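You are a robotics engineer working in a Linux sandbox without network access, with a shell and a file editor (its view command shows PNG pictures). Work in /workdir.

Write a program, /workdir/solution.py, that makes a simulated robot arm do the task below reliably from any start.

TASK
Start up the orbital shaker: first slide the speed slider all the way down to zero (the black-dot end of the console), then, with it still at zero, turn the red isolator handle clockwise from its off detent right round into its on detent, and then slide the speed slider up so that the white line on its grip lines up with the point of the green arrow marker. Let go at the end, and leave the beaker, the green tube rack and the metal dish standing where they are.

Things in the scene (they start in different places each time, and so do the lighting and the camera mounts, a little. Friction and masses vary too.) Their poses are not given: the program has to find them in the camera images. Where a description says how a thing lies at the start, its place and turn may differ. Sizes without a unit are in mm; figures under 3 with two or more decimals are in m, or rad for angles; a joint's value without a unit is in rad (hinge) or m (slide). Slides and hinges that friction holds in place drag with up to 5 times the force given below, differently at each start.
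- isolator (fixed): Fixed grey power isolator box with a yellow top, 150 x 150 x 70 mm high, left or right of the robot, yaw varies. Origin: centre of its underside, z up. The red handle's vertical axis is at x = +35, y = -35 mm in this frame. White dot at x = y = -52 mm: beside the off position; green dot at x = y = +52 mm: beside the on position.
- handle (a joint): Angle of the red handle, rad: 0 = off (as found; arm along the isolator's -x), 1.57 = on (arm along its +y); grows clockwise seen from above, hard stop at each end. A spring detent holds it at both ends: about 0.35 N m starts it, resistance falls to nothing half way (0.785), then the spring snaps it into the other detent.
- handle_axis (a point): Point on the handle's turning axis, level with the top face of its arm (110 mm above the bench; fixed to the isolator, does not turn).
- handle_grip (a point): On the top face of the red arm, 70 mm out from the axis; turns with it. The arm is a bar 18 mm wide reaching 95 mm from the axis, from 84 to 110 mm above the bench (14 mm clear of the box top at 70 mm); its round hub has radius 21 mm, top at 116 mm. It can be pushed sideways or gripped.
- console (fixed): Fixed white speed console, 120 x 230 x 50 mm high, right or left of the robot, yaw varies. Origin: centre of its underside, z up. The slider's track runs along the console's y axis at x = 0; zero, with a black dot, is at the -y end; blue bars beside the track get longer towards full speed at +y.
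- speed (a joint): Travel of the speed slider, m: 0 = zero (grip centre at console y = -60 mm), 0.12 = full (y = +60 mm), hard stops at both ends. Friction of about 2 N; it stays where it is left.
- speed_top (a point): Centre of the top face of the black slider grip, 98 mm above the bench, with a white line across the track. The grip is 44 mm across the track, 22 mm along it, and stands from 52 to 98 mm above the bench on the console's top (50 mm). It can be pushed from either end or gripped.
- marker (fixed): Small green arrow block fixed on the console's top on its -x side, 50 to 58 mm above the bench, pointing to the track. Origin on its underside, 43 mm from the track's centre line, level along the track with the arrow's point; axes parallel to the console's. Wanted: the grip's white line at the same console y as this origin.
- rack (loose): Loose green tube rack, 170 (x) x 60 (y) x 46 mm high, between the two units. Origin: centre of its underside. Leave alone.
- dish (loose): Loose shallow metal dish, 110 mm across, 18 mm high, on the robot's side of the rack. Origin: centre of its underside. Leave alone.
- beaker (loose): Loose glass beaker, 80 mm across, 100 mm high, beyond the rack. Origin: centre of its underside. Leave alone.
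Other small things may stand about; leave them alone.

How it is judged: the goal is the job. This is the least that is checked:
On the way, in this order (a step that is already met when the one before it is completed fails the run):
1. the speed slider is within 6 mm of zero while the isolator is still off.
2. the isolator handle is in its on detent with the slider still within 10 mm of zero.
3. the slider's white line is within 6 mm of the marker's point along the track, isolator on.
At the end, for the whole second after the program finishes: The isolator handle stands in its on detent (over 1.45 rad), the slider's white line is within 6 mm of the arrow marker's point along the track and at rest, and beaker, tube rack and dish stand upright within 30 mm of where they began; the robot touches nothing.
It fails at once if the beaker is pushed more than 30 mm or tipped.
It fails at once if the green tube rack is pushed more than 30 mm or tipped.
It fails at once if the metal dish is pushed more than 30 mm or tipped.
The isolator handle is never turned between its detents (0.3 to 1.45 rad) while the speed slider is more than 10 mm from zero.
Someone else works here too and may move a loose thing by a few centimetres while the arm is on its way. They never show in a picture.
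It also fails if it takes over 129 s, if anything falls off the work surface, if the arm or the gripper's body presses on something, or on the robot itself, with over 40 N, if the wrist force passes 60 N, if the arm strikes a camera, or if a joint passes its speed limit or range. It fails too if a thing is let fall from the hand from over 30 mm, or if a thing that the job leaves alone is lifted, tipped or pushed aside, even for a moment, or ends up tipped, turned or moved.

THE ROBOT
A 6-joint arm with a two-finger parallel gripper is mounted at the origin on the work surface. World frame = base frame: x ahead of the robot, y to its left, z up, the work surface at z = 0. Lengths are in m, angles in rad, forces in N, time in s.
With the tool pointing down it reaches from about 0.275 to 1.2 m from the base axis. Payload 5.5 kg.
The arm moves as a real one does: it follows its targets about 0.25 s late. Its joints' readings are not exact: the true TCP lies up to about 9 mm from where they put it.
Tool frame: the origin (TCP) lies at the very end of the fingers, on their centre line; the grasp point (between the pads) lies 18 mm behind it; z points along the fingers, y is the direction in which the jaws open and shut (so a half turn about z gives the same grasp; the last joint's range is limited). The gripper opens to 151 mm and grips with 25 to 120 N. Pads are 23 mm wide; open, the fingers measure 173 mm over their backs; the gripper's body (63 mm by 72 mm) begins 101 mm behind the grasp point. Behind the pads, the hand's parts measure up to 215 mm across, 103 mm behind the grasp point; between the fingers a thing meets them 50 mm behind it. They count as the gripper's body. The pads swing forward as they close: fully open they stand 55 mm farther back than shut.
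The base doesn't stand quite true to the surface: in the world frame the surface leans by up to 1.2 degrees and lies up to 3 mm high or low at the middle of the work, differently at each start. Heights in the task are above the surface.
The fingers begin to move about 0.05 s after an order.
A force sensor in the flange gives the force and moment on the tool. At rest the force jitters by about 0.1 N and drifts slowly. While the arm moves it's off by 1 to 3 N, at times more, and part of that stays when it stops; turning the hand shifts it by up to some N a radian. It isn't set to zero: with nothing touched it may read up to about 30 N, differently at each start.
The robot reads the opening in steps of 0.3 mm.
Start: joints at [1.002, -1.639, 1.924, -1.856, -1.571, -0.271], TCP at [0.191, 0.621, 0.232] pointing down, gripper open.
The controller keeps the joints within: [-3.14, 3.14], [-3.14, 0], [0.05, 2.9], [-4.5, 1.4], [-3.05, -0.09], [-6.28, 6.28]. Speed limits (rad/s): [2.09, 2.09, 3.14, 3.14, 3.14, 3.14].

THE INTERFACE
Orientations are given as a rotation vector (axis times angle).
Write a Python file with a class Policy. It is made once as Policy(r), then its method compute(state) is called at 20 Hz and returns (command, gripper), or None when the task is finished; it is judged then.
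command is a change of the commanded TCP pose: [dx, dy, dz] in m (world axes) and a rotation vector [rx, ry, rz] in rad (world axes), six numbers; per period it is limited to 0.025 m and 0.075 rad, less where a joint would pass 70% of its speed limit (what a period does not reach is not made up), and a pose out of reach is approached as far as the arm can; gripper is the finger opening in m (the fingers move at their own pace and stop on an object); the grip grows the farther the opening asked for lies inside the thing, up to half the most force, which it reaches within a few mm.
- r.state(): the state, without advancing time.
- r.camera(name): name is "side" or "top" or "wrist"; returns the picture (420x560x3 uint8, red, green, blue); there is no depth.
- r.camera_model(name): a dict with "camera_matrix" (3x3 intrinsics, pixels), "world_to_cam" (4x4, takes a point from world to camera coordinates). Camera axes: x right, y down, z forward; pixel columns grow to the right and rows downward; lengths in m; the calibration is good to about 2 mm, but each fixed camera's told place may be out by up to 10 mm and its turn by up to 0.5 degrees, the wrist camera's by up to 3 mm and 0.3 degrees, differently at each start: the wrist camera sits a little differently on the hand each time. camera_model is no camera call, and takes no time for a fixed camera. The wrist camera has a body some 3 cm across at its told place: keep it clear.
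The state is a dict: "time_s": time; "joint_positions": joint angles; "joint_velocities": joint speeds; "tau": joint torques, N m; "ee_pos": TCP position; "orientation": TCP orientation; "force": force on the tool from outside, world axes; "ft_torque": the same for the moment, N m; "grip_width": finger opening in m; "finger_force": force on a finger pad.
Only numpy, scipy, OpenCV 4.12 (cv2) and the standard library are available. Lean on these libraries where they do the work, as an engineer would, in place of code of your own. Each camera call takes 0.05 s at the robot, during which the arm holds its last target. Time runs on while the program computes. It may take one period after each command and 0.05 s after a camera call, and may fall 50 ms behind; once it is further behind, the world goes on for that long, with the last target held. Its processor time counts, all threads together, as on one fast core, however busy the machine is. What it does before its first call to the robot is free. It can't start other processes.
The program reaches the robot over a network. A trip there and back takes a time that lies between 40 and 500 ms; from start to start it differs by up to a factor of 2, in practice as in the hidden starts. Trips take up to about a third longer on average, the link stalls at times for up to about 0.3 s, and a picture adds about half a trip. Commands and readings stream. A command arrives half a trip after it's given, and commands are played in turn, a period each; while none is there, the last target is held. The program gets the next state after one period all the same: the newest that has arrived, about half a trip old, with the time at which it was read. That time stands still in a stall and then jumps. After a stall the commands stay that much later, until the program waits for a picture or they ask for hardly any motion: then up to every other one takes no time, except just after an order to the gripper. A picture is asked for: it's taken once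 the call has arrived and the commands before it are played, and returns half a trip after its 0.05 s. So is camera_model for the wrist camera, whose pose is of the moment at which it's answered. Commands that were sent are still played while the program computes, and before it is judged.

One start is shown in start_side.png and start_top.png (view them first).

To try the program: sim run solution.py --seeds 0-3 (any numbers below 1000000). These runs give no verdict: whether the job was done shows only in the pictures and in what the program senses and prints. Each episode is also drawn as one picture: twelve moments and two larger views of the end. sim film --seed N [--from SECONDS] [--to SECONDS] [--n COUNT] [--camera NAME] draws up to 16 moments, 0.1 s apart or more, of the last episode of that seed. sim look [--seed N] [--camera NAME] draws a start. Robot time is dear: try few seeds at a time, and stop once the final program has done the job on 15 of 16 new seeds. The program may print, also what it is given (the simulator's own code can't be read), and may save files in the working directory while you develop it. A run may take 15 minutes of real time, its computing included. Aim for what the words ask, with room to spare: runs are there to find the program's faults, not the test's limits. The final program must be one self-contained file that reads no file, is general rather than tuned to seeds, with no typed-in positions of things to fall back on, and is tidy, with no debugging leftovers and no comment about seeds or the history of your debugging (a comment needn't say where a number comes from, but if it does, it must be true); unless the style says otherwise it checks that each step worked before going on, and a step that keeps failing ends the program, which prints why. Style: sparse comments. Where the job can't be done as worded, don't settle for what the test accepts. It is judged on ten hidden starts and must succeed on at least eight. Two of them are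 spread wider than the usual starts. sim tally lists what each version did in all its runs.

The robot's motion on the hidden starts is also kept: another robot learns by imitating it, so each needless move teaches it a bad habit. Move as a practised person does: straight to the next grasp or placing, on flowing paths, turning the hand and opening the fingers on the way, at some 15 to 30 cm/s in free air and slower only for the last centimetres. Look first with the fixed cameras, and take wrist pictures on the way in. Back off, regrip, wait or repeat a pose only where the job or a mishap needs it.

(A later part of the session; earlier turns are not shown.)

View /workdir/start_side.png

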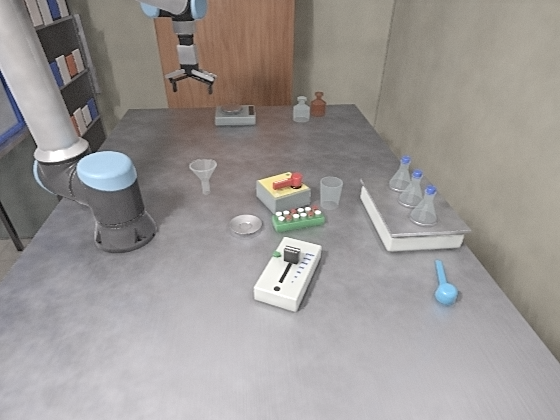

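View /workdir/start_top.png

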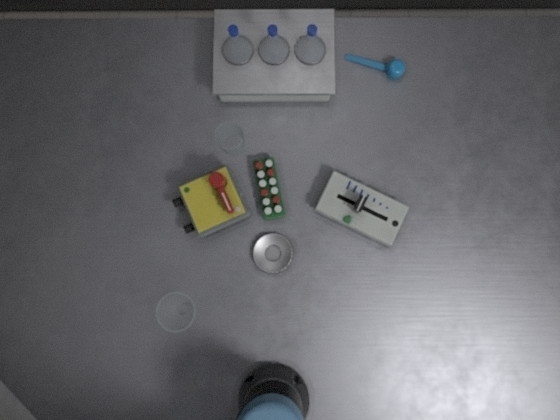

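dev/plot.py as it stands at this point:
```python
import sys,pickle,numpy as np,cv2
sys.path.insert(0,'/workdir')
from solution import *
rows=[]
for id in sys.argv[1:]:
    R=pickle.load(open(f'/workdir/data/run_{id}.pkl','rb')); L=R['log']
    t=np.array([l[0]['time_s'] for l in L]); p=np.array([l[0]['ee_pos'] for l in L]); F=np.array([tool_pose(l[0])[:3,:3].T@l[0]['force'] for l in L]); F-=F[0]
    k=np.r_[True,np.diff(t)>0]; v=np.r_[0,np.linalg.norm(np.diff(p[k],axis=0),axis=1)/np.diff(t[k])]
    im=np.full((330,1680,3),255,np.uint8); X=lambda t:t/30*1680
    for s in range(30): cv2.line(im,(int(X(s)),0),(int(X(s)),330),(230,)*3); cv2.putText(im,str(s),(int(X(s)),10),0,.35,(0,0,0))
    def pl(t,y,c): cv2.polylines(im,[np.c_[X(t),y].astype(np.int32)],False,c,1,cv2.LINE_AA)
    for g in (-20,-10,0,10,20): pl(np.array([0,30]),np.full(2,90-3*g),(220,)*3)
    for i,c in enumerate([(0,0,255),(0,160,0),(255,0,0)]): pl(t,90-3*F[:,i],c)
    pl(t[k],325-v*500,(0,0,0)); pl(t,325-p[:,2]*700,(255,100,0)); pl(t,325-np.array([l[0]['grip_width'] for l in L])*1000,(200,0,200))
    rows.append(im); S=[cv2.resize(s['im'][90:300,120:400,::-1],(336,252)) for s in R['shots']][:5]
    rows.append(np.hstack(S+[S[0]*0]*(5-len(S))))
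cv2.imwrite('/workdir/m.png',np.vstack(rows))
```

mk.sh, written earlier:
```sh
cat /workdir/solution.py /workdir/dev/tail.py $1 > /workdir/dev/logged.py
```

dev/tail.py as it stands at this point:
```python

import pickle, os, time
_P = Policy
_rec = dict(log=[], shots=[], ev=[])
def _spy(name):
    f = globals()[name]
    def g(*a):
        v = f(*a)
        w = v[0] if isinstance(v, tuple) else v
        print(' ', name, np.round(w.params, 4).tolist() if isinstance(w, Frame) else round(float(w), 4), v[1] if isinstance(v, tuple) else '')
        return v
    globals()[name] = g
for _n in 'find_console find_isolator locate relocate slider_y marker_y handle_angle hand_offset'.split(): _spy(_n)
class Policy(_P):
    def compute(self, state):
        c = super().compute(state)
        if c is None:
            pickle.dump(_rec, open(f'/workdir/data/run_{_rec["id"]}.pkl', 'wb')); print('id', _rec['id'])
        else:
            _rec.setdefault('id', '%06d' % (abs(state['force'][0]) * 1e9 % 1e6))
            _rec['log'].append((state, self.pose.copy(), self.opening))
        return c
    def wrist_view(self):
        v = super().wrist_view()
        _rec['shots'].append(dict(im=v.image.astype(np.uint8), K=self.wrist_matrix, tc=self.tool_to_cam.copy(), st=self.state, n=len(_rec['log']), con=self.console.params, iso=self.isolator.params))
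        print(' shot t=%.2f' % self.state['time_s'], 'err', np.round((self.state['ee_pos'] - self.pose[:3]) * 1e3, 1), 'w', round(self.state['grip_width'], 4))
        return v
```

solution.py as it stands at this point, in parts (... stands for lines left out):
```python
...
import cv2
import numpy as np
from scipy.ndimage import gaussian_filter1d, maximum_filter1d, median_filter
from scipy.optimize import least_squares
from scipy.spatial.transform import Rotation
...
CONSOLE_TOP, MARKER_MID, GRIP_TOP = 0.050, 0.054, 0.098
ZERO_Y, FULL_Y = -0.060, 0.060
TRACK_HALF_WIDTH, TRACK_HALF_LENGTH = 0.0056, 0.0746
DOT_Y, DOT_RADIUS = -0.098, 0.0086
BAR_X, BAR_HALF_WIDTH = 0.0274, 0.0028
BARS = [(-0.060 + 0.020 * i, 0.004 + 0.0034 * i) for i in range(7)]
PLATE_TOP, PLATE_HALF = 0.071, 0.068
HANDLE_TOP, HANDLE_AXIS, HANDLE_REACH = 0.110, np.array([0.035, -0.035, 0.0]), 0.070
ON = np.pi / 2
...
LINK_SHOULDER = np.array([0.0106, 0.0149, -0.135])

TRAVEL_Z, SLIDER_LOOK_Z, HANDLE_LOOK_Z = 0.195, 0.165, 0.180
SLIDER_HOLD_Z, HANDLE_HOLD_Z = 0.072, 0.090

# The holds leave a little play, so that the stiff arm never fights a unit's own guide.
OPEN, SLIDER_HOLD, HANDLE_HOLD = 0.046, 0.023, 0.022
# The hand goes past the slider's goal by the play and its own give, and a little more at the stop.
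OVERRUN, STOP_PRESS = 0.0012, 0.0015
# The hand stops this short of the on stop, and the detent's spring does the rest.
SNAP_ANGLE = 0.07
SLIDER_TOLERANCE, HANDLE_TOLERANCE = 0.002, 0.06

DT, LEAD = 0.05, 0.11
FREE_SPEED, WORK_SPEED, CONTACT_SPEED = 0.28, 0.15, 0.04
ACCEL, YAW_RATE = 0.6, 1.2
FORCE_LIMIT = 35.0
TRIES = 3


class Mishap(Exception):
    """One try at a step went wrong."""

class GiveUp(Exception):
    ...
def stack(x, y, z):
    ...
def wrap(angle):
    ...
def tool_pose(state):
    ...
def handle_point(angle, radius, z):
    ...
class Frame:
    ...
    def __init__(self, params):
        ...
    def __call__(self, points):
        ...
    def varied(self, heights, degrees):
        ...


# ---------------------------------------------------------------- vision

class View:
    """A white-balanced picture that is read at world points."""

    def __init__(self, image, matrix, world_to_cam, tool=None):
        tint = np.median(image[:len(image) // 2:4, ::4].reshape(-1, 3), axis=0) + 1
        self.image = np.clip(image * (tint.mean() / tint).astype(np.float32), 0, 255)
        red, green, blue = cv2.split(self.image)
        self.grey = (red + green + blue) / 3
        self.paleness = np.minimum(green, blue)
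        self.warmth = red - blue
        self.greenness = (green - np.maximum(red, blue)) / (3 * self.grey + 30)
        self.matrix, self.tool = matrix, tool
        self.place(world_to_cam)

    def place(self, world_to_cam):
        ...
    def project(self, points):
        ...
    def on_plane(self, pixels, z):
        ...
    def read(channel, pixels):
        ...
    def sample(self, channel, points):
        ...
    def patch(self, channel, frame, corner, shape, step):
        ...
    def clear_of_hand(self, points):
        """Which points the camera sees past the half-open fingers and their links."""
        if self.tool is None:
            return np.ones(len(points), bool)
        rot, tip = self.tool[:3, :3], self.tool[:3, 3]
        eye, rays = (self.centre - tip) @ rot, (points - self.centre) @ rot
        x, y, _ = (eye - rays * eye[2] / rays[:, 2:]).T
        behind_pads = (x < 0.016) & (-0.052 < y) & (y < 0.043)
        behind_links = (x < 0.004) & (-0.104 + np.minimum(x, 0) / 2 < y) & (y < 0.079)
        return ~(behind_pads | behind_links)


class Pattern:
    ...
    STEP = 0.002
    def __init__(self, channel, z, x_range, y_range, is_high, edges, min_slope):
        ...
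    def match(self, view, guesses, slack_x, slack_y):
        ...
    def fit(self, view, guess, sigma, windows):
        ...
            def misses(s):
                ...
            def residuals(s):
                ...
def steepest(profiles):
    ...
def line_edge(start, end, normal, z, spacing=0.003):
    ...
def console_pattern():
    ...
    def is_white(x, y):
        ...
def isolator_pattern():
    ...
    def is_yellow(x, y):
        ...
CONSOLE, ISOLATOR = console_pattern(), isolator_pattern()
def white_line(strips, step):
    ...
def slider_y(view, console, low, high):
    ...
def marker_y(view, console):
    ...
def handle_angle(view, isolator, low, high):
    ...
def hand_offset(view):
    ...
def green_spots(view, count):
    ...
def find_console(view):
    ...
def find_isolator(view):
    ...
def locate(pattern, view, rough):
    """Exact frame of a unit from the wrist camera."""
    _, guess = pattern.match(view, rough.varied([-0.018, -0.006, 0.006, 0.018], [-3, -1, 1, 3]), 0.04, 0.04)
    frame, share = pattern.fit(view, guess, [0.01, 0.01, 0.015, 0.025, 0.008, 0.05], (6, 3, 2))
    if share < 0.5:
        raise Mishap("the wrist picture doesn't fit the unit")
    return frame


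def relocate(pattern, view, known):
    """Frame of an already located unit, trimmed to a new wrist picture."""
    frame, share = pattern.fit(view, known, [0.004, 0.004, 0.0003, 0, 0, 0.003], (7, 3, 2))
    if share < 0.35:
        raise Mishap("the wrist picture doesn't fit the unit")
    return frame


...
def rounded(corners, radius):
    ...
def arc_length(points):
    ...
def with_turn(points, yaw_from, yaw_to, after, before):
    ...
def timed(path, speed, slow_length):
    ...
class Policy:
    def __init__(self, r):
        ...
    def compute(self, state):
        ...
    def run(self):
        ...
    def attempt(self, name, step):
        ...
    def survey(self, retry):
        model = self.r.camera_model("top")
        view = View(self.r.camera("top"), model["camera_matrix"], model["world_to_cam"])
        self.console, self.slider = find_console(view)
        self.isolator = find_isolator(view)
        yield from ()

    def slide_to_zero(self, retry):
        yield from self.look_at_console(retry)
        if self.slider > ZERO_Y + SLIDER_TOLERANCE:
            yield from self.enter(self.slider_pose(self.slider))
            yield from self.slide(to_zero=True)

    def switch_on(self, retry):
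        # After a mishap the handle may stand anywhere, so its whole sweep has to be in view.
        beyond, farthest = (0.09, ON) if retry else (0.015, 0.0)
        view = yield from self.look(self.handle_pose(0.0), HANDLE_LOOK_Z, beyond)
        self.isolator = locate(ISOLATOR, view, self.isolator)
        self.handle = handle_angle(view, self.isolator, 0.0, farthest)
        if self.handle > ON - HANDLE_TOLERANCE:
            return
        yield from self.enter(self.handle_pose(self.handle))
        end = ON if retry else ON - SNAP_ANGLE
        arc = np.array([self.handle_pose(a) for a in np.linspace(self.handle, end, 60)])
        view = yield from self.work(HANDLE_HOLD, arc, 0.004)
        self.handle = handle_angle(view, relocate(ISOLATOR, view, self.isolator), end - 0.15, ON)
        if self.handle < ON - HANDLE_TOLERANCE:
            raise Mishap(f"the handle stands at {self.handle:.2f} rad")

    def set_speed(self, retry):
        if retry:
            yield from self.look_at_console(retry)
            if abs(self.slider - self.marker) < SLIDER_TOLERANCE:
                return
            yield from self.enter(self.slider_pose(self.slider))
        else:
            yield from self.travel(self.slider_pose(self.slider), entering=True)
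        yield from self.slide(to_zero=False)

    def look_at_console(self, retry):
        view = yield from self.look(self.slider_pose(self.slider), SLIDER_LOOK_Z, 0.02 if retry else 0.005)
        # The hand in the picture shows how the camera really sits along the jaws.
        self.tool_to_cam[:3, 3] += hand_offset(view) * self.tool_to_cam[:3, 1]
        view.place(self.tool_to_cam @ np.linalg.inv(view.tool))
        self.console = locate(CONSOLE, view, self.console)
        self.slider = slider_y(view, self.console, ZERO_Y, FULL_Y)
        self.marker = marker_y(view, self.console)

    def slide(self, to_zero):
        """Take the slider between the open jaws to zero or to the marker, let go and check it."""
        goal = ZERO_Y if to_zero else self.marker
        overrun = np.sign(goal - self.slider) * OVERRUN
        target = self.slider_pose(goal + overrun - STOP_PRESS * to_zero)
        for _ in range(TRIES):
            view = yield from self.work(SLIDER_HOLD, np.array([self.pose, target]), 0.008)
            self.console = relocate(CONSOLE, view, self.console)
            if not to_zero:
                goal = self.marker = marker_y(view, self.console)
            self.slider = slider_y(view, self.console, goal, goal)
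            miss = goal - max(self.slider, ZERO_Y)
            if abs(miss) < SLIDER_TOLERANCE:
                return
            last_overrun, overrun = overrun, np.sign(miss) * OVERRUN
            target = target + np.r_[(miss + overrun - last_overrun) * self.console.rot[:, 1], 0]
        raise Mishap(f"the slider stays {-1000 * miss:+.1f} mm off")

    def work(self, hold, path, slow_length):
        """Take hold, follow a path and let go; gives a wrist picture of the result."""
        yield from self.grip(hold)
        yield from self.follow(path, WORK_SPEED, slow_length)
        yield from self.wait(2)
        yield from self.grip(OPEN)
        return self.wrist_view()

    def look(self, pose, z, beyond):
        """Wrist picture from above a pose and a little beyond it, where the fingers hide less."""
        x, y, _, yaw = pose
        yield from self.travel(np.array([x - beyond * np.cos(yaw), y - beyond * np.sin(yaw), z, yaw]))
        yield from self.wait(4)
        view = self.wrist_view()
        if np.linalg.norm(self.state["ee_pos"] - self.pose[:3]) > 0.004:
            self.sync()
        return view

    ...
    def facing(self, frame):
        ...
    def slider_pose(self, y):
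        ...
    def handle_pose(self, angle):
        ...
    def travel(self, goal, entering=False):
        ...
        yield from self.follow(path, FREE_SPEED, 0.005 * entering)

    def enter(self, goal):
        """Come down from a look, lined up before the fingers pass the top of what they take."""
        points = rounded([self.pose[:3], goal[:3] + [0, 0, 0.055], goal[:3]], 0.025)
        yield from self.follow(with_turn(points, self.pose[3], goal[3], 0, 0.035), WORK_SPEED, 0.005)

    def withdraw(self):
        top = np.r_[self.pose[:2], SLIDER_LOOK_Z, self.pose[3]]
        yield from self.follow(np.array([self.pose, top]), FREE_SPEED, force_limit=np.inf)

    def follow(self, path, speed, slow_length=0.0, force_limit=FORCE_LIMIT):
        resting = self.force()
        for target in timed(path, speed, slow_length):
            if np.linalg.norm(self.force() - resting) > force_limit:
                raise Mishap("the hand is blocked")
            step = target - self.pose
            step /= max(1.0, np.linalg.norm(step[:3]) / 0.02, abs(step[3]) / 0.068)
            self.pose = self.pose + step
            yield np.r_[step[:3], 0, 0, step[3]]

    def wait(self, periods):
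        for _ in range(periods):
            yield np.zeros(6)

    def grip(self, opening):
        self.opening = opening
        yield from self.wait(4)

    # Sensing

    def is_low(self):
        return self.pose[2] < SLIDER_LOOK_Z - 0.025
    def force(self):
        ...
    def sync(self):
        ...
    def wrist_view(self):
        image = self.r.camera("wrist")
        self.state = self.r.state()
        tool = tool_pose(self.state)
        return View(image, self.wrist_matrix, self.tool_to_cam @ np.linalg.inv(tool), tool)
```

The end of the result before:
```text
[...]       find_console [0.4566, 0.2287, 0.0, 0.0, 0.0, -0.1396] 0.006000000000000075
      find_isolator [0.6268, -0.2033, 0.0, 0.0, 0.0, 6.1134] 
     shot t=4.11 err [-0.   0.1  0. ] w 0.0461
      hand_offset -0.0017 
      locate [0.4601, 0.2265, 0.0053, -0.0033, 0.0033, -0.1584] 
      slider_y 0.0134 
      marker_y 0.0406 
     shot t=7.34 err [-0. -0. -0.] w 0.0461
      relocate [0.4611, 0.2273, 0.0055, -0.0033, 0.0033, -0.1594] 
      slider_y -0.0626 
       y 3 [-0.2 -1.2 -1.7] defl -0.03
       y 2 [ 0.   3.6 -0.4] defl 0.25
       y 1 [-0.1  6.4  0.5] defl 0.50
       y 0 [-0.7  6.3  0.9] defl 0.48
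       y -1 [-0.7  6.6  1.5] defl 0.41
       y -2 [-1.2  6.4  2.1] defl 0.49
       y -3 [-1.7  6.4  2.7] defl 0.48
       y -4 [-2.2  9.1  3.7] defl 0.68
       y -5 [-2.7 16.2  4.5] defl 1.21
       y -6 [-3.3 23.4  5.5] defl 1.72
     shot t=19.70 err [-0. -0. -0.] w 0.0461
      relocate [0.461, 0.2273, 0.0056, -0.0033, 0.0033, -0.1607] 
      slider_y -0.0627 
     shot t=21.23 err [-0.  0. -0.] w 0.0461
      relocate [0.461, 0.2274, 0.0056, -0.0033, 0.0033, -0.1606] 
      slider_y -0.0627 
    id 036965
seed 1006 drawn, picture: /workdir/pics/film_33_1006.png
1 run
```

```bash
cd /workdir; cp solution.py dev/v_prev.py; python3 - <<'E'
s=open('solution.py').read()
def rep(a,b):
    global s
    assert s.count(a)==1,a
    s=s.replace(a,b)
def block(a,b,new):
    global s
    i=s.index(a); j=s.index(b,i); s=s[:i]+new+s[j:]
rep("world_to_cam, tool=None):","world_to_cam, tool=None, opening=0.0):")
rep("self.matrix, self.tool = matrix, tool","self.matrix, self.tool, self.opening = matrix, tool, opening")
rep("past the half-open fingers","past the fingers")
block("        behind_pads =","        return ~(","""        half = self.opening / 2
        behind_pads = (x < 0.016) & (-half - 0.028 + 0.9 * x < y) & (y < half + 0.020)
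        behind_links = (x < 0.004) & (-half - 0.081 + np.minimum(x, 0) / 2 < y) & (y < half + 0.056)
""")
rep("np.linalg.inv(tool), tool)","np.linalg.inv(tool), tool, self.state[\"grip_width\"])")
rep("[0.01, 0.01, 0.015, 0.025, 0.008, 0.05]","[0.01, 0.01, 0.015, 0.012, 0.008, 0.05]")
rep("[0.004, 0.004, 0.0003, 0, 0, 0.003]","[0.004, 0.004, 0.001, 0, 0, 0.003]")
rep("0.02 if retry else 0.005)","0.03)")
rep("def look_at_console(self, retry):","def look_at_console(self):")
s=s.replace("self.look_at_console(retry)","self.look_at_console()")
rep("""SLIDER_TOLERANCE, HANDLE_TOLERANCE = 0.002, 0.06
""","""SLIDER_TOLERANCE, STOP_TOLERANCE, HANDLE_TOLERANCE = 0.002, 0.004, 0.06
""")
rep("FORCE_LIMIT = 35.0","STOP_FORCE, FORCE_LIMIT = 13.0, 35.0")
block("    def slide_to_zero","    def switch_on",'''    def slide_to_zero(self, retry):
        yield from self.look_at_console()
        resting = self.force()
        yield from self.enter(self.slider_pose(self.slider))
        yield from self.grip(SLIDER_HOLD)
        target = self.slider_pose(ZERO_Y - OVERRUN - STOP_PRESS)
        for _ in range(TRIES):
            yield from self.work(np.array([self.pose, target]), 0.008)
            view = self.wrist_view()
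            self.console = relocate(CONSOLE, view, self.console)
            self.slider = slider_y(view, self.console, ZERO_Y, ZERO_Y)
            gap = self.slider - ZERO_Y
            stopped = (self.force() - resting)[1] > STOP_FORCE
            if gap < (STOP_TOLERANCE if stopped else SLIDER_TOLERANCE):
                yield from self.grip(OPEN, 1)
                return
            if stopped:
                break
            target = target - np.r_[min(gap, 0.003) * self.console.rot[:, 1], 0]
        raise Mishap(f"the slider stays {1000 * gap:.1f} mm above zero")

''')
rep("""        view = yield from self.work(HANDLE_HOLD, arc, 0.004)
""","""        yield from self.grip(HANDLE_HOLD)
        yield from self.work(arc, 0.004)
        yield from self.grip(OPEN)
        view = self.wrist_view()
""")
rep("""        yield from self.slide(to_zero=False)
""","""        overrun = np.sign(self.marker - self.slider) * OVERRUN
        target = self.slider_pose(self.marker + overrun)
        for _ in range(TRIES):
            yield from self.grip(SLIDER_HOLD)
            yield from self.work(np.array([self.pose, target]), 0.008)
            yield from self.grip(OPEN)
            view = self.wrist_view()
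            self.console = relocate(CONSOLE, view, self.console)
            self.marker = marker_y(view, self.console)
            self.slider = slider_y(view, self.console, self.marker, self.marker)
            miss = self.marker - self.slider
            if abs(miss) < SLIDER_TOLERANCE:
                return
            last_overrun, overrun = overrun, np.sign(miss) * OVERRUN
            target = target + np.r_[(miss + overrun - last_overrun) * self.console.rot[:, 1], 0]
        raise Mishap(f"the slider stays {-1000 * miss:+.1f} mm from the marker")
""")
block("    def slide(self","    def look(self","")
rep("""    def withdraw(self):""","""    def work(self, path, slow_length):
        yield from self.follow(path, WORK_SPEED, slow_length)
        yield from self.wait(2)

    def withdraw(self):""")
rep("""    def grip(self, opening):
        self.opening = opening
        yield from self.wait(4)""","""    def grip(self, opening, periods=4):
        self.opening = opening
        yield from self.wait(periods)""")
rep("where the fingers hide less","where the fingers hide less")
open('solution.py','w').write(s)
E
sed -i "s/'w', round(self.state\['grip_width'\], 4))/'w', round(self.state['grip_width'], 4), 'F', self.force().round(1))/" dev/tail.py
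sh dev/mk.sh; (for s in 1010 1011 1006 9; do sim run dev/logged.py --seeds $s; done) | grep -v 'drawn\|find_\| run$' | tee out.txt;  python3 dev/plot.py $(awk '$1=="id"{print $2}' out.txt)
```

View /workdir/m.png

```text
seed 1010: ran (22.17 s)
  peaks (forces smoothed over 0.04 s; joint_speed as a share of its limit): {'wrist_N': 9.72, 'joint_speed': 0.49}
  printed:
     shot t=4.11 err [0. 0. 0.] w 0.0461 F [ 5.3  5.9 -6.4]
      hand_offset 0.0003 
      locate [0.4616, 0.2973, 0.0059, -0.0005, -0.0007, 0.0565] 
      slider_y 0.0539 
      marker_y 0.0022 
     shot t=7.48 err [0.2 0.7 0.1] w 0.023 F [ 1.6 13.9 -2.6]
      relocate [0.4621, 0.2968, 0.0076, -0.0005, -0.0007, 0.0549] 
      slider_y -0.0608 
    slider at zero (-0.8 mm)
     shot t=10.86 err [0.  0.1 0. ] w 0.0461 F [ 4.6  6.6 -6.3]
      locate [0.5956, -0.1439, 0.0066, 0.0019, -0.002, 0.2415] 
      handle_angle 0.0038 
     shot t=14.78 err [0. 0. 0.] w 0.0461 F [ 0.4 -3.6 -6.1]
      relocate [0.5957, -0.1433, 0.0059, 0.0019, -0.002, 0.2371] 
      handle_angle 1.5582 
    isolator on (1.56 rad)
     shot t=19.42 err [ 0. -0.  0.] w 0.0461 F [ 4.9  5.3 -6.2]
      relocate [0.4616, 0.2976, 0.0071, -0.0005, -0.0007, 0.0572] 
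      marker_y 0.0019 
      slider_y 0.0013 
    slider at the marker (-0.6 mm)
    id 290999
seed 1011: ran (24.27 s)
  peaks (forces smoothed over 0.04 s; joint_speed as a share of its limit): {'wrist_N': 17.93, 'joint_speed': 0.48}
  printed:
     shot t=4.13 err [-0.  0. -0.] w 0.0461 F [ 4.6 10.1  7.2]
      hand_offset -0.0016 
      locate [0.4849, 0.3089, 0.0093, 0.0099, 0.0, 0.4752] 
      slider_y 0.0302 
      marker_y -0.0129 
     shot t=7.35 err [0.1 0.6 0.2] w 0.023 F [ 2.  13.4  6.1]
      relocate [0.486, 0.3065, 0.0098, 0.0099, 0.0, 0.4756] 
      slider_y -0.0579 
     shot t=8.36 err [-0.2  1.3  0.3] w 0.023 F [ 3.5 25.7 -0.5]
      relocate [0.4855, 0.3076, 0.0098, 0.0099, 0.0, 0.4759] 
      slider_y -0.0599 
    slider at zero (+0.1 mm)
     shot t=11.98 err [0. 0. 0.] w 0.0461 F [10.1 -1.   6.8]
      locate [0.4625, -0.2498, 0.0054, -0.0022, -0.002, 5.4701] 
      handle_angle -0.0096 
     shot t=15.82 err [-0.  0. -0.] w 0.0461 F [-1.3 -9.5  7. ]
      relocate [0.461, -0.2511, 0.0049, -0.0022, -0.002, 5.4707] 
      handle_angle 1.5651 
    isolator on (1.57 rad)
     shot t=21.59 err [ 0. -0.  0.] w 0.0461 F [4.7 9.2 6.8]
      relocate [0.4849, 0.3081, 0.0097, 0.0099, 0.0, 0.4767] 
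      marker_y -0.0128 
      slider_y -0.0126 
    slider at the marker (+0.2 mm)
    id 998724
seed 1006: ran (22.45 s)
  peaks (forces smoothed over 0.04 s; joint_speed as a share of its limit): {'wrist_N': 9.94, 'joint_speed': 0.53}
  printed:
     shot t=4.15 err [-0.  0. -0.] w 0.0461 F [-3.3 11.2 -1.9]
      hand_offset -0.0017 
      locate [0.4601, 0.227, 0.006, 0.0048, -0.0005, -0.1559] 
      slider_y 0.0138 
      marker_y 0.0408 
     shot t=7.22 err [0.3 0.6 0.1] w 0.023 F [-7.6 17.6  2.8]
      relocate [0.4602, 0.2263, 0.0076, 0.0048, -0.0005, -0.1579] 
      slider_y -0.0605 
    slider at zero (-0.5 mm)
     shot t=10.63 err [-0.  0. -0.] w 0.0461 F [-3.3 11.  -1.5]
      locate [0.6269, -0.2058, 0.0047, 0.0007, -0.0036, 6.0986] 
      handle_angle -0.0076 
     shot t=14.60 err [-0. -0. -0.] w 0.0461 F [ 6.4 -1.2 -1.2]
      relocate [0.6284, -0.204, 0.0047, 0.0007, -0.0036, 6.0962] 
      handle_angle 1.5557 
    isolator on (1.56 rad)
     shot t=19.82 err [-0. -0. -0.] w 0.0461 F [-4.  10.1 -1.8]
      relocate [0.4597, 0.2282, 0.0072, 0.0048, -0.0005, -0.1593] 
      marker_y 0.0397 
      slider_y 0.0388 
    slider at the marker (-0.9 mm)
    id 036965
seed 9: ran (23.44 s)
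  peaks (forces smoothed over 0.04 s; joint_speed as a share of its limit): {'wrist_N': 12.39, 'joint_speed': 0.51}
  printed:
     shot t=4.48 err [0. 0. 0.] w 0.0461 F [6.6 5.3 3.9]
      hand_offset 0.0006 
      locate [0.6014, 0.2055, 0.0042, -0.0034, -0.0, 0.4112] 
      slider_y 0.0425 
      marker_y 0.016 
     shot t=7.83 err [-0.2  1.  -0. ] w 0.023 F [ 2.8 13.3  4.4]
      relocate [0.6021, 0.204, 0.0047, -0.0034, -0.0, 0.4099] 
      slider_y -0.0588 
    slider at zero (+1.2 mm)
     shot t=11.50 err [0. 0. 0.] w 0.0461 F [6.  0.4 3.9]
      locate [0.4904, -0.3039, 0.0097, -0.0001, 0.0001, 6.037] 
      handle_angle 0.0116 
     shot t=15.35 err [0. 0. 0.] w 0.0461 F [-2.3 -3.   4.3]
      relocate [0.491, -0.3036, 0.0088, -0.0001, 0.0001, 6.0381] 
      handle_angle 1.5671 
    isolator on (1.57 rad)
     shot t=20.74 err [0. 0. 0.] w 0.0461 F [6.7 4.2 4.2]
      relocate [0.6015, 0.2051, 0.0044, -0.0034, -0.0, 0.4091] 
      marker_y 0.0162 
      slider_y 0.0144 
    slider at the marker (-1.7 mm)
    id 874542
```

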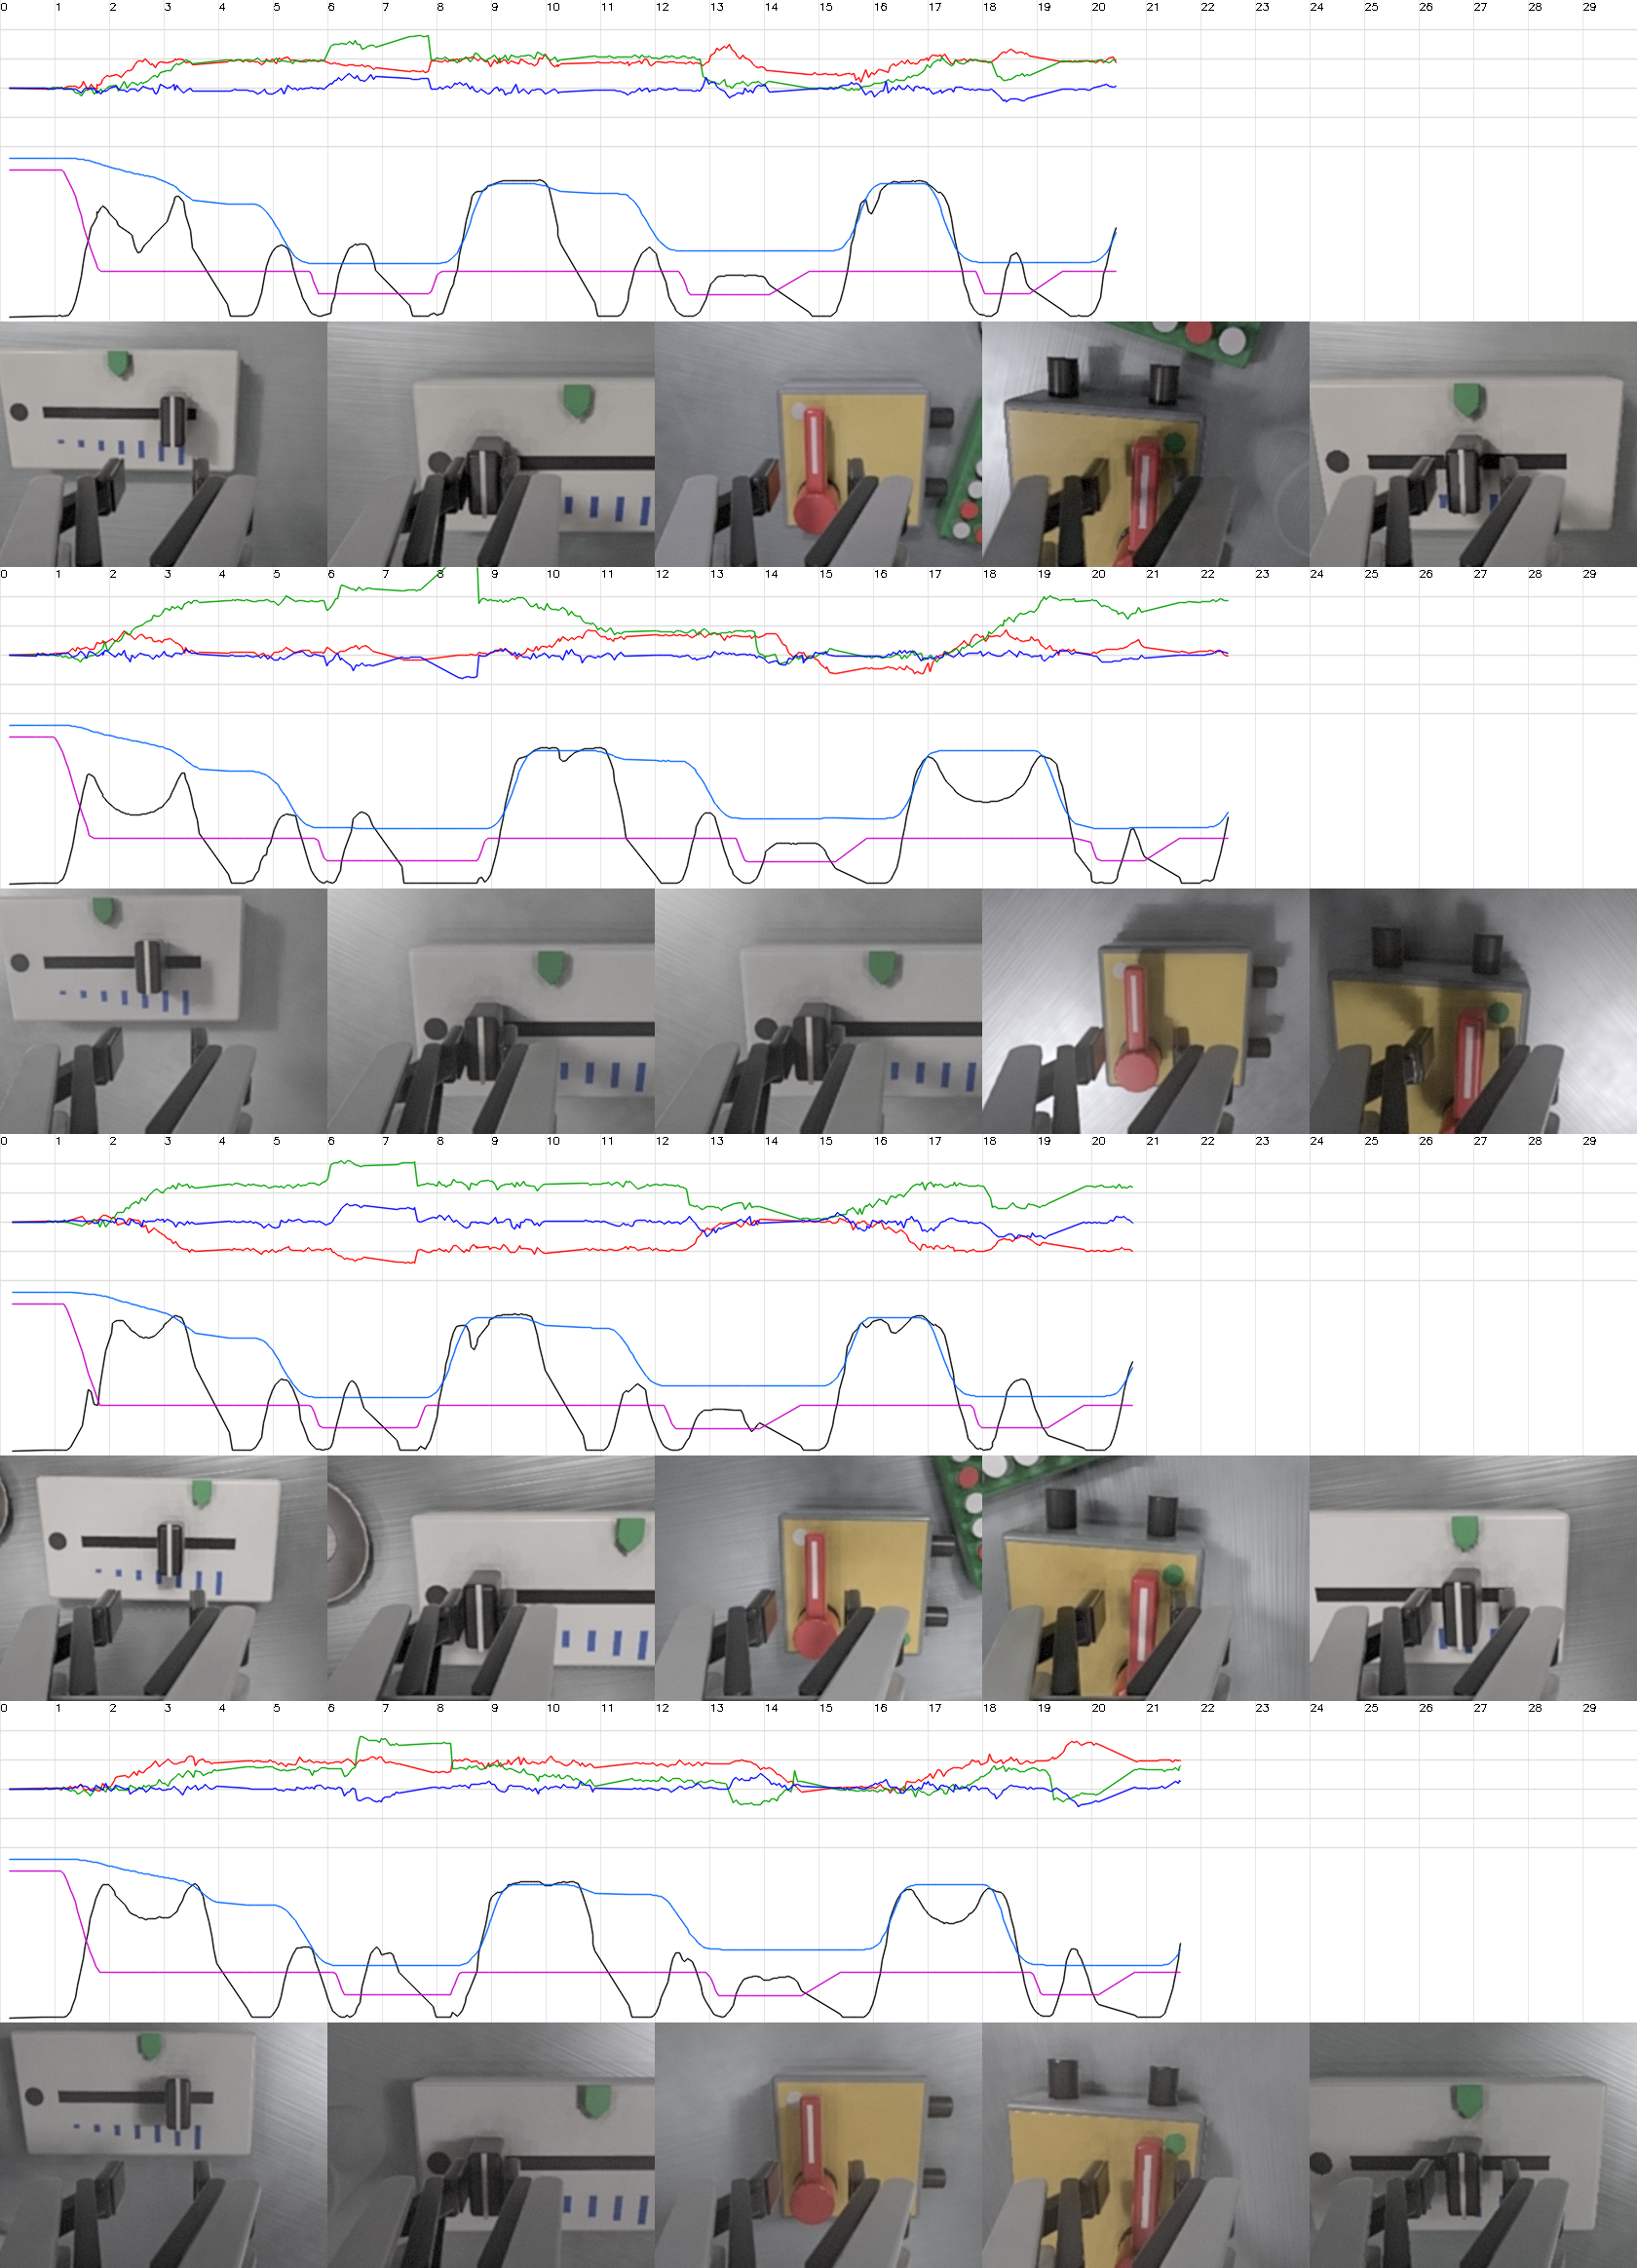

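```bash
cd /workdir; python3 - <<'E'
s=open('solution.py').read()
def rep(a,b):
    global s
    assert s.count(a)==1,a
    s=s.replace(a,b)
rep("""            view = self.wrist_view()
            self.console = relocate(CONSOLE, view, self.console)
            self.slider = slider_y(view, self.console, ZERO_Y, ZERO_Y)
""","""            yield from self.wait(2)
            view = self.wrist_view()
            self.slider = slider_y(view, relocate(CONSOLE, view, self.console), ZERO_Y, ZERO_Y)
""")
rep("0.0012, 0.0015","0.0012, 0.002")
rep("FREE_SPEED, force_limit=np.inf)","FREE_SPEED)")
rep("force_limit=FORCE_LIMIT):","guarded=False):")
rep("if np.linalg.norm(self.force() - resting) > force_limit:","if guarded and np.linalg.norm(self.force() - resting) > FORCE_LIMIT:")
rep("WORK_SPEED, 0.005)","WORK_SPEED, 0.005, guarded=True)")
rep("WORK_SPEED, slow_length)","WORK_SPEED, slow_length, guarded=True)")
open('solution.py','w').write(s)
E
python3 -m pyflakes solution.py 2>&1 | head; sed -n 1,45p solution.py; sed -n '/    # Steps/,/    # Poses/p' solution.py; sim run solution.py --seeds 2000-2005 | grep -v drawn
```

```text
"""Start the orbital shaker: slider to zero, isolator on, slider up to the marker."""
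import cv2
import numpy as np
from scipy.ndimage import gaussian_filter1d, maximum_filter1d, median_filter
from scipy.optimize import least_squares
from scipy.spatial.transform import Rotation

cv2.setNumThreads(1)

# Geometry in each unit's own frame, m.
CONSOLE_TOP, MARKER_MID, GRIP_TOP = 0.050, 0.054, 0.098
ZERO_Y, FULL_Y = -0.060, 0.060
TRACK_HALF_WIDTH, TRACK_HALF_LENGTH = 0.0056, 0.0746
DOT_Y, DOT_RADIUS = -0.098, 0.0086
BAR_X, BAR_HALF_WIDTH = 0.0274, 0.0028
BARS = [(-0.060 + 0.020 * i, 0.004 + 0.0034 * i) for i in range(7)]
PLATE_TOP, PLATE_HALF = 0.071, 0.068
HANDLE_TOP, HANDLE_AXIS, HANDLE_REACH = 0.110, np.array([0.035, -0.035, 0.0]), 0.070
ON = np.pi / 2
# Tool frame: inner edge of a pale finger link, where it stands out against the black gripper body.
LINK_SHOULDER = np.array([0.0106, 0.0149, -0.135])

TRAVEL_Z, SLIDER_LOOK_Z, HANDLE_LOOK_Z = 0.195, 0.165, 0.180
SLIDER_HOLD_Z, HANDLE_HOLD_Z = 0.072, 0.090

# The holds leave a little play, so that the stiff arm never fights a unit's own guide.
OPEN, SLIDER_HOLD, HANDLE_HOLD = 0.046, 0.023, 0.022
# The hand goes past the slider's goal by the play and its own give, and a little more at the stop.
OVERRUN, STOP_PRESS = 0.0012, 0.002
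# The hand stops this short of the on stop, and the detent's spring does the rest.
SNAP_ANGLE = 0.07
SLIDER_TOLERANCE, STOP_TOLERANCE, HANDLE_TOLERANCE = 0.002, 0.004, 0.06

DT, LEAD = 0.05, 0.11
FREE_SPEED, WORK_SPEED, CONTACT_SPEED = 0.28, 0.15, 0.04
ACCEL, YAW_RATE = 0.6, 1.2
STOP_FORCE, FORCE_LIMIT = 13.0, 35.0
TRIES = 3


class Mishap(Exception):
    """One try at a step went wrong."""


class GiveUp(Exception):
    # Steps

    def survey(self, retry):
        model = self.r.camera_model("top")
        view = View(self.r.camera("top"), model["camera_matrix"], model["world_to_cam"])
        self.console, self.slider = find_console(view)
        self.isolator = find_isolator(view)
        yield from ()

    def slide_to_zero(self, retry):
        yield from self.look_at_console()
        resting = self.force()
        yield from self.enter(self.slider_pose(self.slider))
        yield from self.grip(SLIDER_HOLD)
        target = self.slider_pose(ZERO_Y - OVERRUN - STOP_PRESS)
        for _ in range(TRIES):
            yield from self.work(np.array([self.pose, target]), 0.008)
            yield from self.wait(2)
            view = self.wrist_view()
            self.slider = slider_y(view, relocate(CONSOLE, view, self.console), ZERO_Y, ZERO_Y)
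            gap = self.slider - ZERO_Y
            stopped = (self.force() - resting)[1] > STOP_FORCE
            if gap < (STOP_TOLERANCE if stopped else SLIDER_TOLERANCE):
                yield from self.grip(OPEN, 1)
                return
            if stopped:
                break
            target = target - np.r_[min(gap, 0.003) * self.console.rot[:, 1], 0]
        raise Mishap(f"the slider stays {1000 * gap:.1f} mm above zero")

    def switch_on(self, retry):
        # After a mishap the handle may stand anywhere, so its whole sweep has to be in view.
        beyond, farthest = (0.09, ON) if retry else (0.015, 0.0)
        view = yield from self.look(self.handle_pose(0.0), HANDLE_LOOK_Z, beyond)
        self.isolator = locate(ISOLATOR, view, self.isolator)
        self.handle = handle_angle(view, self.isolator, 0.0, farthest)
        if self.handle > ON - HANDLE_TOLERANCE:
            return
        yield from self.enter(self.handle_pose(self.handle))
        end = ON if retry else ON - SNAP_ANGLE
        arc = np.array([self.handle_pose(a) for a in np.linspace(self.handle, end, 60)])
        yield from self.grip(HANDLE_HOLD)
        yield from self.work(arc, 0.004)
        yield from self.grip(OPEN)
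        view = self.wrist_view()
        self.handle = handle_angle(view, relocate(ISOLATOR, view, self.isolator), end - 0.15, ON)
        if self.handle < ON - HANDLE_TOLERANCE:
            raise Mishap(f"the handle stands at {self.handle:.2f} rad")

    def set_speed(self, retry):
        if retry:
            yield from self.look_at_console()
            if abs(self.slider - self.marker) < SLIDER_TOLERANCE:
                return
            yield from self.enter(self.slider_pose(self.slider))
        else:
            yield from self.travel(self.slider_pose(self.slider), entering=True)
        overrun = np.sign(self.marker - self.slider) * OVERRUN
        target = self.slider_pose(self.marker + overrun)
        for _ in range(TRIES):
            yield from self.grip(SLIDER_HOLD)
            yield from self.work(np.array([self.pose, target]), 0.008)
            yield from self.grip(OPEN)
            view = self.wrist_view()
            self.console = relocate(CONSOLE, view, self.console)
            self.marker = marker_y(view, self.console)
            self.slider = slider_y(view, self.console, self.marker, self.marker)
            miss = self.marker - self.slider
            if abs(miss) < SLIDER_TOLERANCE:
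                return
            last_overrun, overrun = overrun, np.sign(miss) * OVERRUN
            target = target + np.r_[(miss + overrun - last_overrun) * self.console.rot[:, 1], 0]
        raise Mishap(f"the slider stays {-1000 * miss:+.1f} mm from the marker")

    def look_at_console(self):
        view = yield from self.look(self.slider_pose(self.slider), SLIDER_LOOK_Z, 0.03)
        # The hand in the picture shows how the camera really sits along the jaws.
        self.tool_to_cam[:3, 3] += hand_offset(view) * self.tool_to_cam[:3, 1]
        view.place(self.tool_to_cam @ np.linalg.inv(view.tool))
        self.console = locate(CONSOLE, view, self.console)
        self.slider = slider_y(view, self.console, ZERO_Y, FULL_Y)
        self.marker = marker_y(view, self.console)

    def look(self, pose, z, beyond):
        """Wrist picture from above a pose and a little beyond it, where the fingers hide less."""
        x, y, _, yaw = pose
        yield from self.travel(np.array([x - beyond * np.cos(yaw), y - beyond * np.sin(yaw), z, yaw]))
        yield from self.wait(4)
        view = self.wrist_view()
        if np.linalg.norm(self.state["ee_pos"] - self.pose[:3]) > 0.004:
            self.sync()
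        return view

    # Poses, as x, y, z, yaw. The wrist camera is kept on each unit's -x side.
seed 2000: ran (22.59 s)
  peaks (forces smoothed over 0.04 s; joint_speed as a share of its limit): {'wrist_N': 12.27, 'joint_speed': 0.53}
  printed:
    slider at zero (+0.7 mm)
    isolator on (1.56 rad)
    slider at the marker (+1.0 mm)
seed 2001: ran (24.31 s)
  peaks (forces smoothed over 0.04 s; joint_speed as a share of its limit): {'wrist_N': 15.45, 'joint_speed': 0.49}
  printed:
    slider at zero (+0.4 mm)
    isolator on (1.57 rad)
    slider at the marker (+0.4 mm)
seed 2002: ran (23.03 s, 0.06 s of it while the program computed)
  peaks (forces smoothed over 0.04 s; joint_speed as a share of its limit): {'wrist_N': 15.75, 'joint_speed': 0.46}
  printed:
    slider at zero (+0.2 mm)
    isolator on (1.57 rad)
    slider at the marker (-1.4 mm)
seed 2003: ran (24.54 s, 0.06 s of it while the program computed)
  peaks (forces smoothed over 0.04 s; joint_speed as a share of its limit): {'wrist_N': 20.12, 'joint_speed': 0.52}
  printed:
    slider at zero (+0.3 mm)
    isolator on (1.57 rad)
    slider at the marker (-0.7 mm)
seed 2004: ran (23.02 s)
  peaks (forces smoothed over 0.04 s; joint_speed as a share of its limit): {'wrist_N': 14.17, 'joint_speed': 0.5}
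  printed:
    slider at zero (-0.4 mm)
    isolator on (1.57 rad)
    slider at the marker (+0.1 mm)
seed 2005: ran (26.06 s)
  peaks (forces smoothed over 0.04 s; joint_speed as a share of its limit): {'wrist_N': 8.69, 'joint_speed': 0.55}
  printed:
    slider at zero (-0.9 mm)
    isolator on (1.55 rad)
    slider at the marker (-0.3 mm)
6 run
```

```bash
cd /workdir; sim run solution.py --seeds 2006-2010 | grep -v 'drawn\|printed';  sim run solution.py --seeds 2011-2015 | grep -v 'drawn\|printed'; sim tally; python3 - <<'E'
import cv2,glob,numpy as np
T=[]
for s in range(2000,2016):
    im=cv2.imread(sorted(glob.glob(f'pics/film_*_{s}.png'))[-1])
    t=np.hstack([im[780:960,120:420],cv2.resize(im[755:1055,700:1100],(240,180),interpolation=cv2.INTER_AREA)]); cv2.putText(t,str(s),(3,14),0,.5,(0,255,255)); T.append(t)
T+=[T[0]*0]*2
cv2.imwrite('m.png',np.vstack([np.hstack(T[i:i+3]) for i in range(0,18,3)]))
E
```

View /workdir/m.png

```text
seed 2006: ran (25.36 s)
  peaks (forces smoothed over 0.04 s; joint_speed as a share of its limit): {'wrist_N': 19.81, 'joint_speed': 0.45}
    slider at zero (+0.4 mm)
    isolator on (1.56 rad)
    slider at the marker (-0.8 mm)
seed 2007: ran (21.89 s)
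  peaks (forces smoothed over 0.04 s; joint_speed as a share of its limit): {'wrist_N': 11.71, 'joint_speed': 0.53}
    slider at zero (-0.6 mm)
    isolator on (1.55 rad)
    slider at the marker (+0.3 mm)
seed 2008: ran (23.97 s)
  peaks (forces smoothed over 0.04 s; joint_speed as a share of its limit): {'wrist_N': 9.55, 'joint_speed': 0.52}
    slider at zero (+0.2 mm)
    isolator on (1.57 rad)
    slider at the marker (+0.1 mm)
seed 2009: ran (25.07 s)
  peaks (forces smoothed over 0.04 s; joint_speed as a share of its limit): {'wrist_N': 8.71, 'joint_speed': 0.45}
    slider at zero (-0.8 mm)
    isolator on (1.57 rad)
    slider at the marker (-1.1 mm)
seed 2010: ran (24.46 s)
  peaks (forces smoothed over 0.04 s; joint_speed as a share of its limit): {'wrist_N': 37.48, 'joint_speed': 0.52}
    slider at zero (+1.4 mm)
    isolator on (1.56 rad)
    slider at the marker (-0.4 mm)
5 run
seed 2011: ran (23.43 s)
  peaks (forces smoothed over 0.04 s; joint_speed as a share of its limit): {'wrist_N': 8.87, 'joint_speed': 0.5}
    slider at zero (-0.5 mm)
    isolator on (1.57 rad)
    slider at the marker (+0.4 mm)
seed 2012: ran (24.33 s)
  peaks (forces smoothed over 0.04 s; joint_speed as a share of its limit): {'wrist_N': 30.43, 'joint_speed': 0.48}
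    slider at zero (+1.0 mm)
    isolator on (1.56 rad)
    slider at the marker (-1.0 mm)
seed 2013: ran (23.26 s)
  peaks (forces smoothed over 0.04 s; joint_speed as a share of its limit): {'wrist_N': 9.04, 'joint_speed': 0.49}
    slider at zero (-0.1 mm)
    isolator on (1.57 rad)
    slider at the marker (+1.0 mm)
seed 2014: ran (23.71 s)
  peaks (forces smoothed over 0.04 s; joint_speed as a share of its limit): {'wrist_N': 11.36, 'joint_speed': 0.53}
    slider at zero (-0.5 mm)
    isolator on (1.56 rad)
    slider at the marker (-0.7 mm)
seed 2015: ran (22.75 s)
  peaks (forces smoothed over 0.04 s; joint_speed as a share of its limit): {'wrist_N': 17.15, 'joint_speed': 0.52}
    slider at zero (+0.5 mm)
    isolator on (1.57 rad)
    slider at the marker (+0.1 mm)
5 run
version 1, dev/probe0.py: 1 runs, on seeds 0; peak wrist force 1 N, highest fall 0 mm, largest shift of a thing to be left alone 0 mm
version 2, dev/probe1.py: 1 runs, on seeds 0; peak wrist force 2 N, highest fall 0 mm, largest shift of a thing to be left alone 0 mm
version 3, dev/logged.py: 2 runs, on seeds 0-1; peak wrist force 14 N, highest fall 0 mm, largest shift of a thing to be left alone 0 mm
version 4, dev/logged.py: 4 runs, on seeds 2-5; peak wrist force 23 N, highest fall 0 mm, largest shift of a thing to be left alone 0 mm
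version 5, dev/logged.py: 5 runs, on seeds 5-9; peak wrist force 14 N, highest fall 0 mm, largest shift of a thing to be left alone 0 mm
version 6, dev/logged.py: 1 runs, on seeds 15; peak wrist force 10 N, highest fall 0 mm, largest shift of a thing to be left alone 0 mm
version 7, solution.py: 16 runs, on seeds 1000-1015; peak wrist force 23 N, highest fall 0 mm, largest shift of a thing to be left alone 0 mm
version 8, dev/logged.py: 3 runs, on seeds 1006,1010-1011; peak wrist force 33 N, highest fall 0 mm, largest shift of a thing to be left alone 0 mm
version 9, dev/logged.py: 4 runs, on seeds 9,1006,1010-1011; peak wrist force 18 N, highest fall 0 mm, largest shift of a thing to be left alone 0 mm
version 10, solution.py as it stands: 16 runs, on seeds 2000-2015; peak wrist force 38 N, highest fall 0 mm, largest shift of a thing to be left alone 0 mm
```

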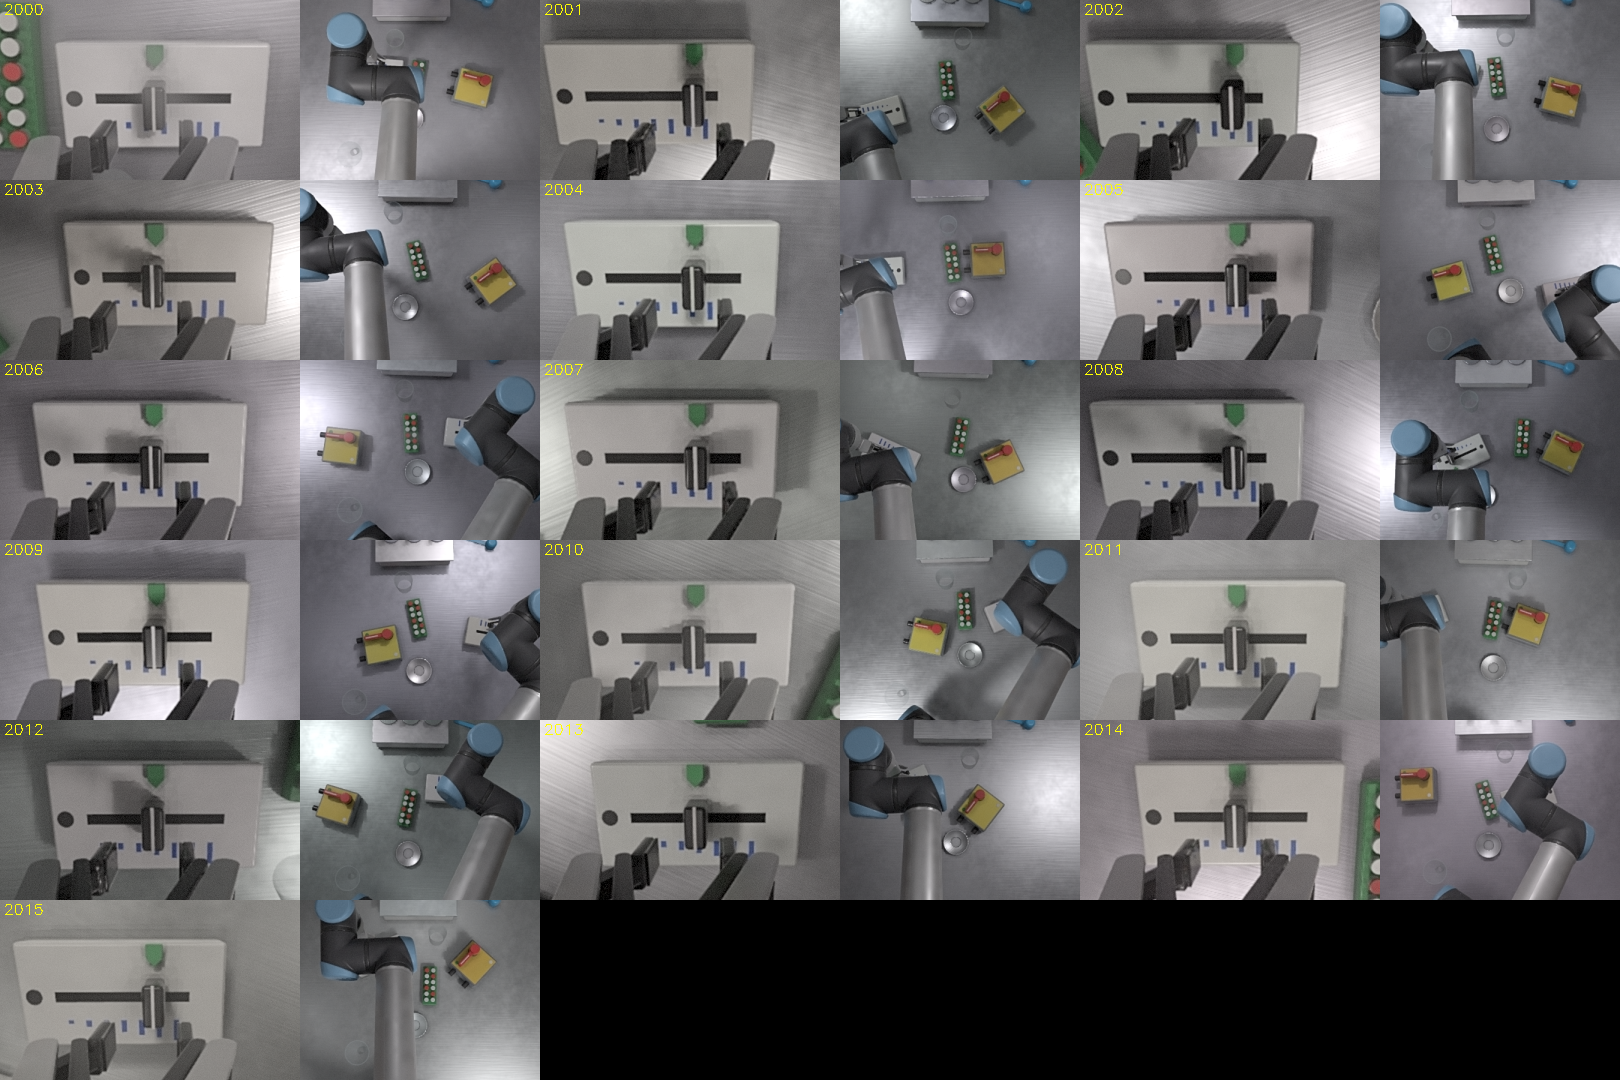

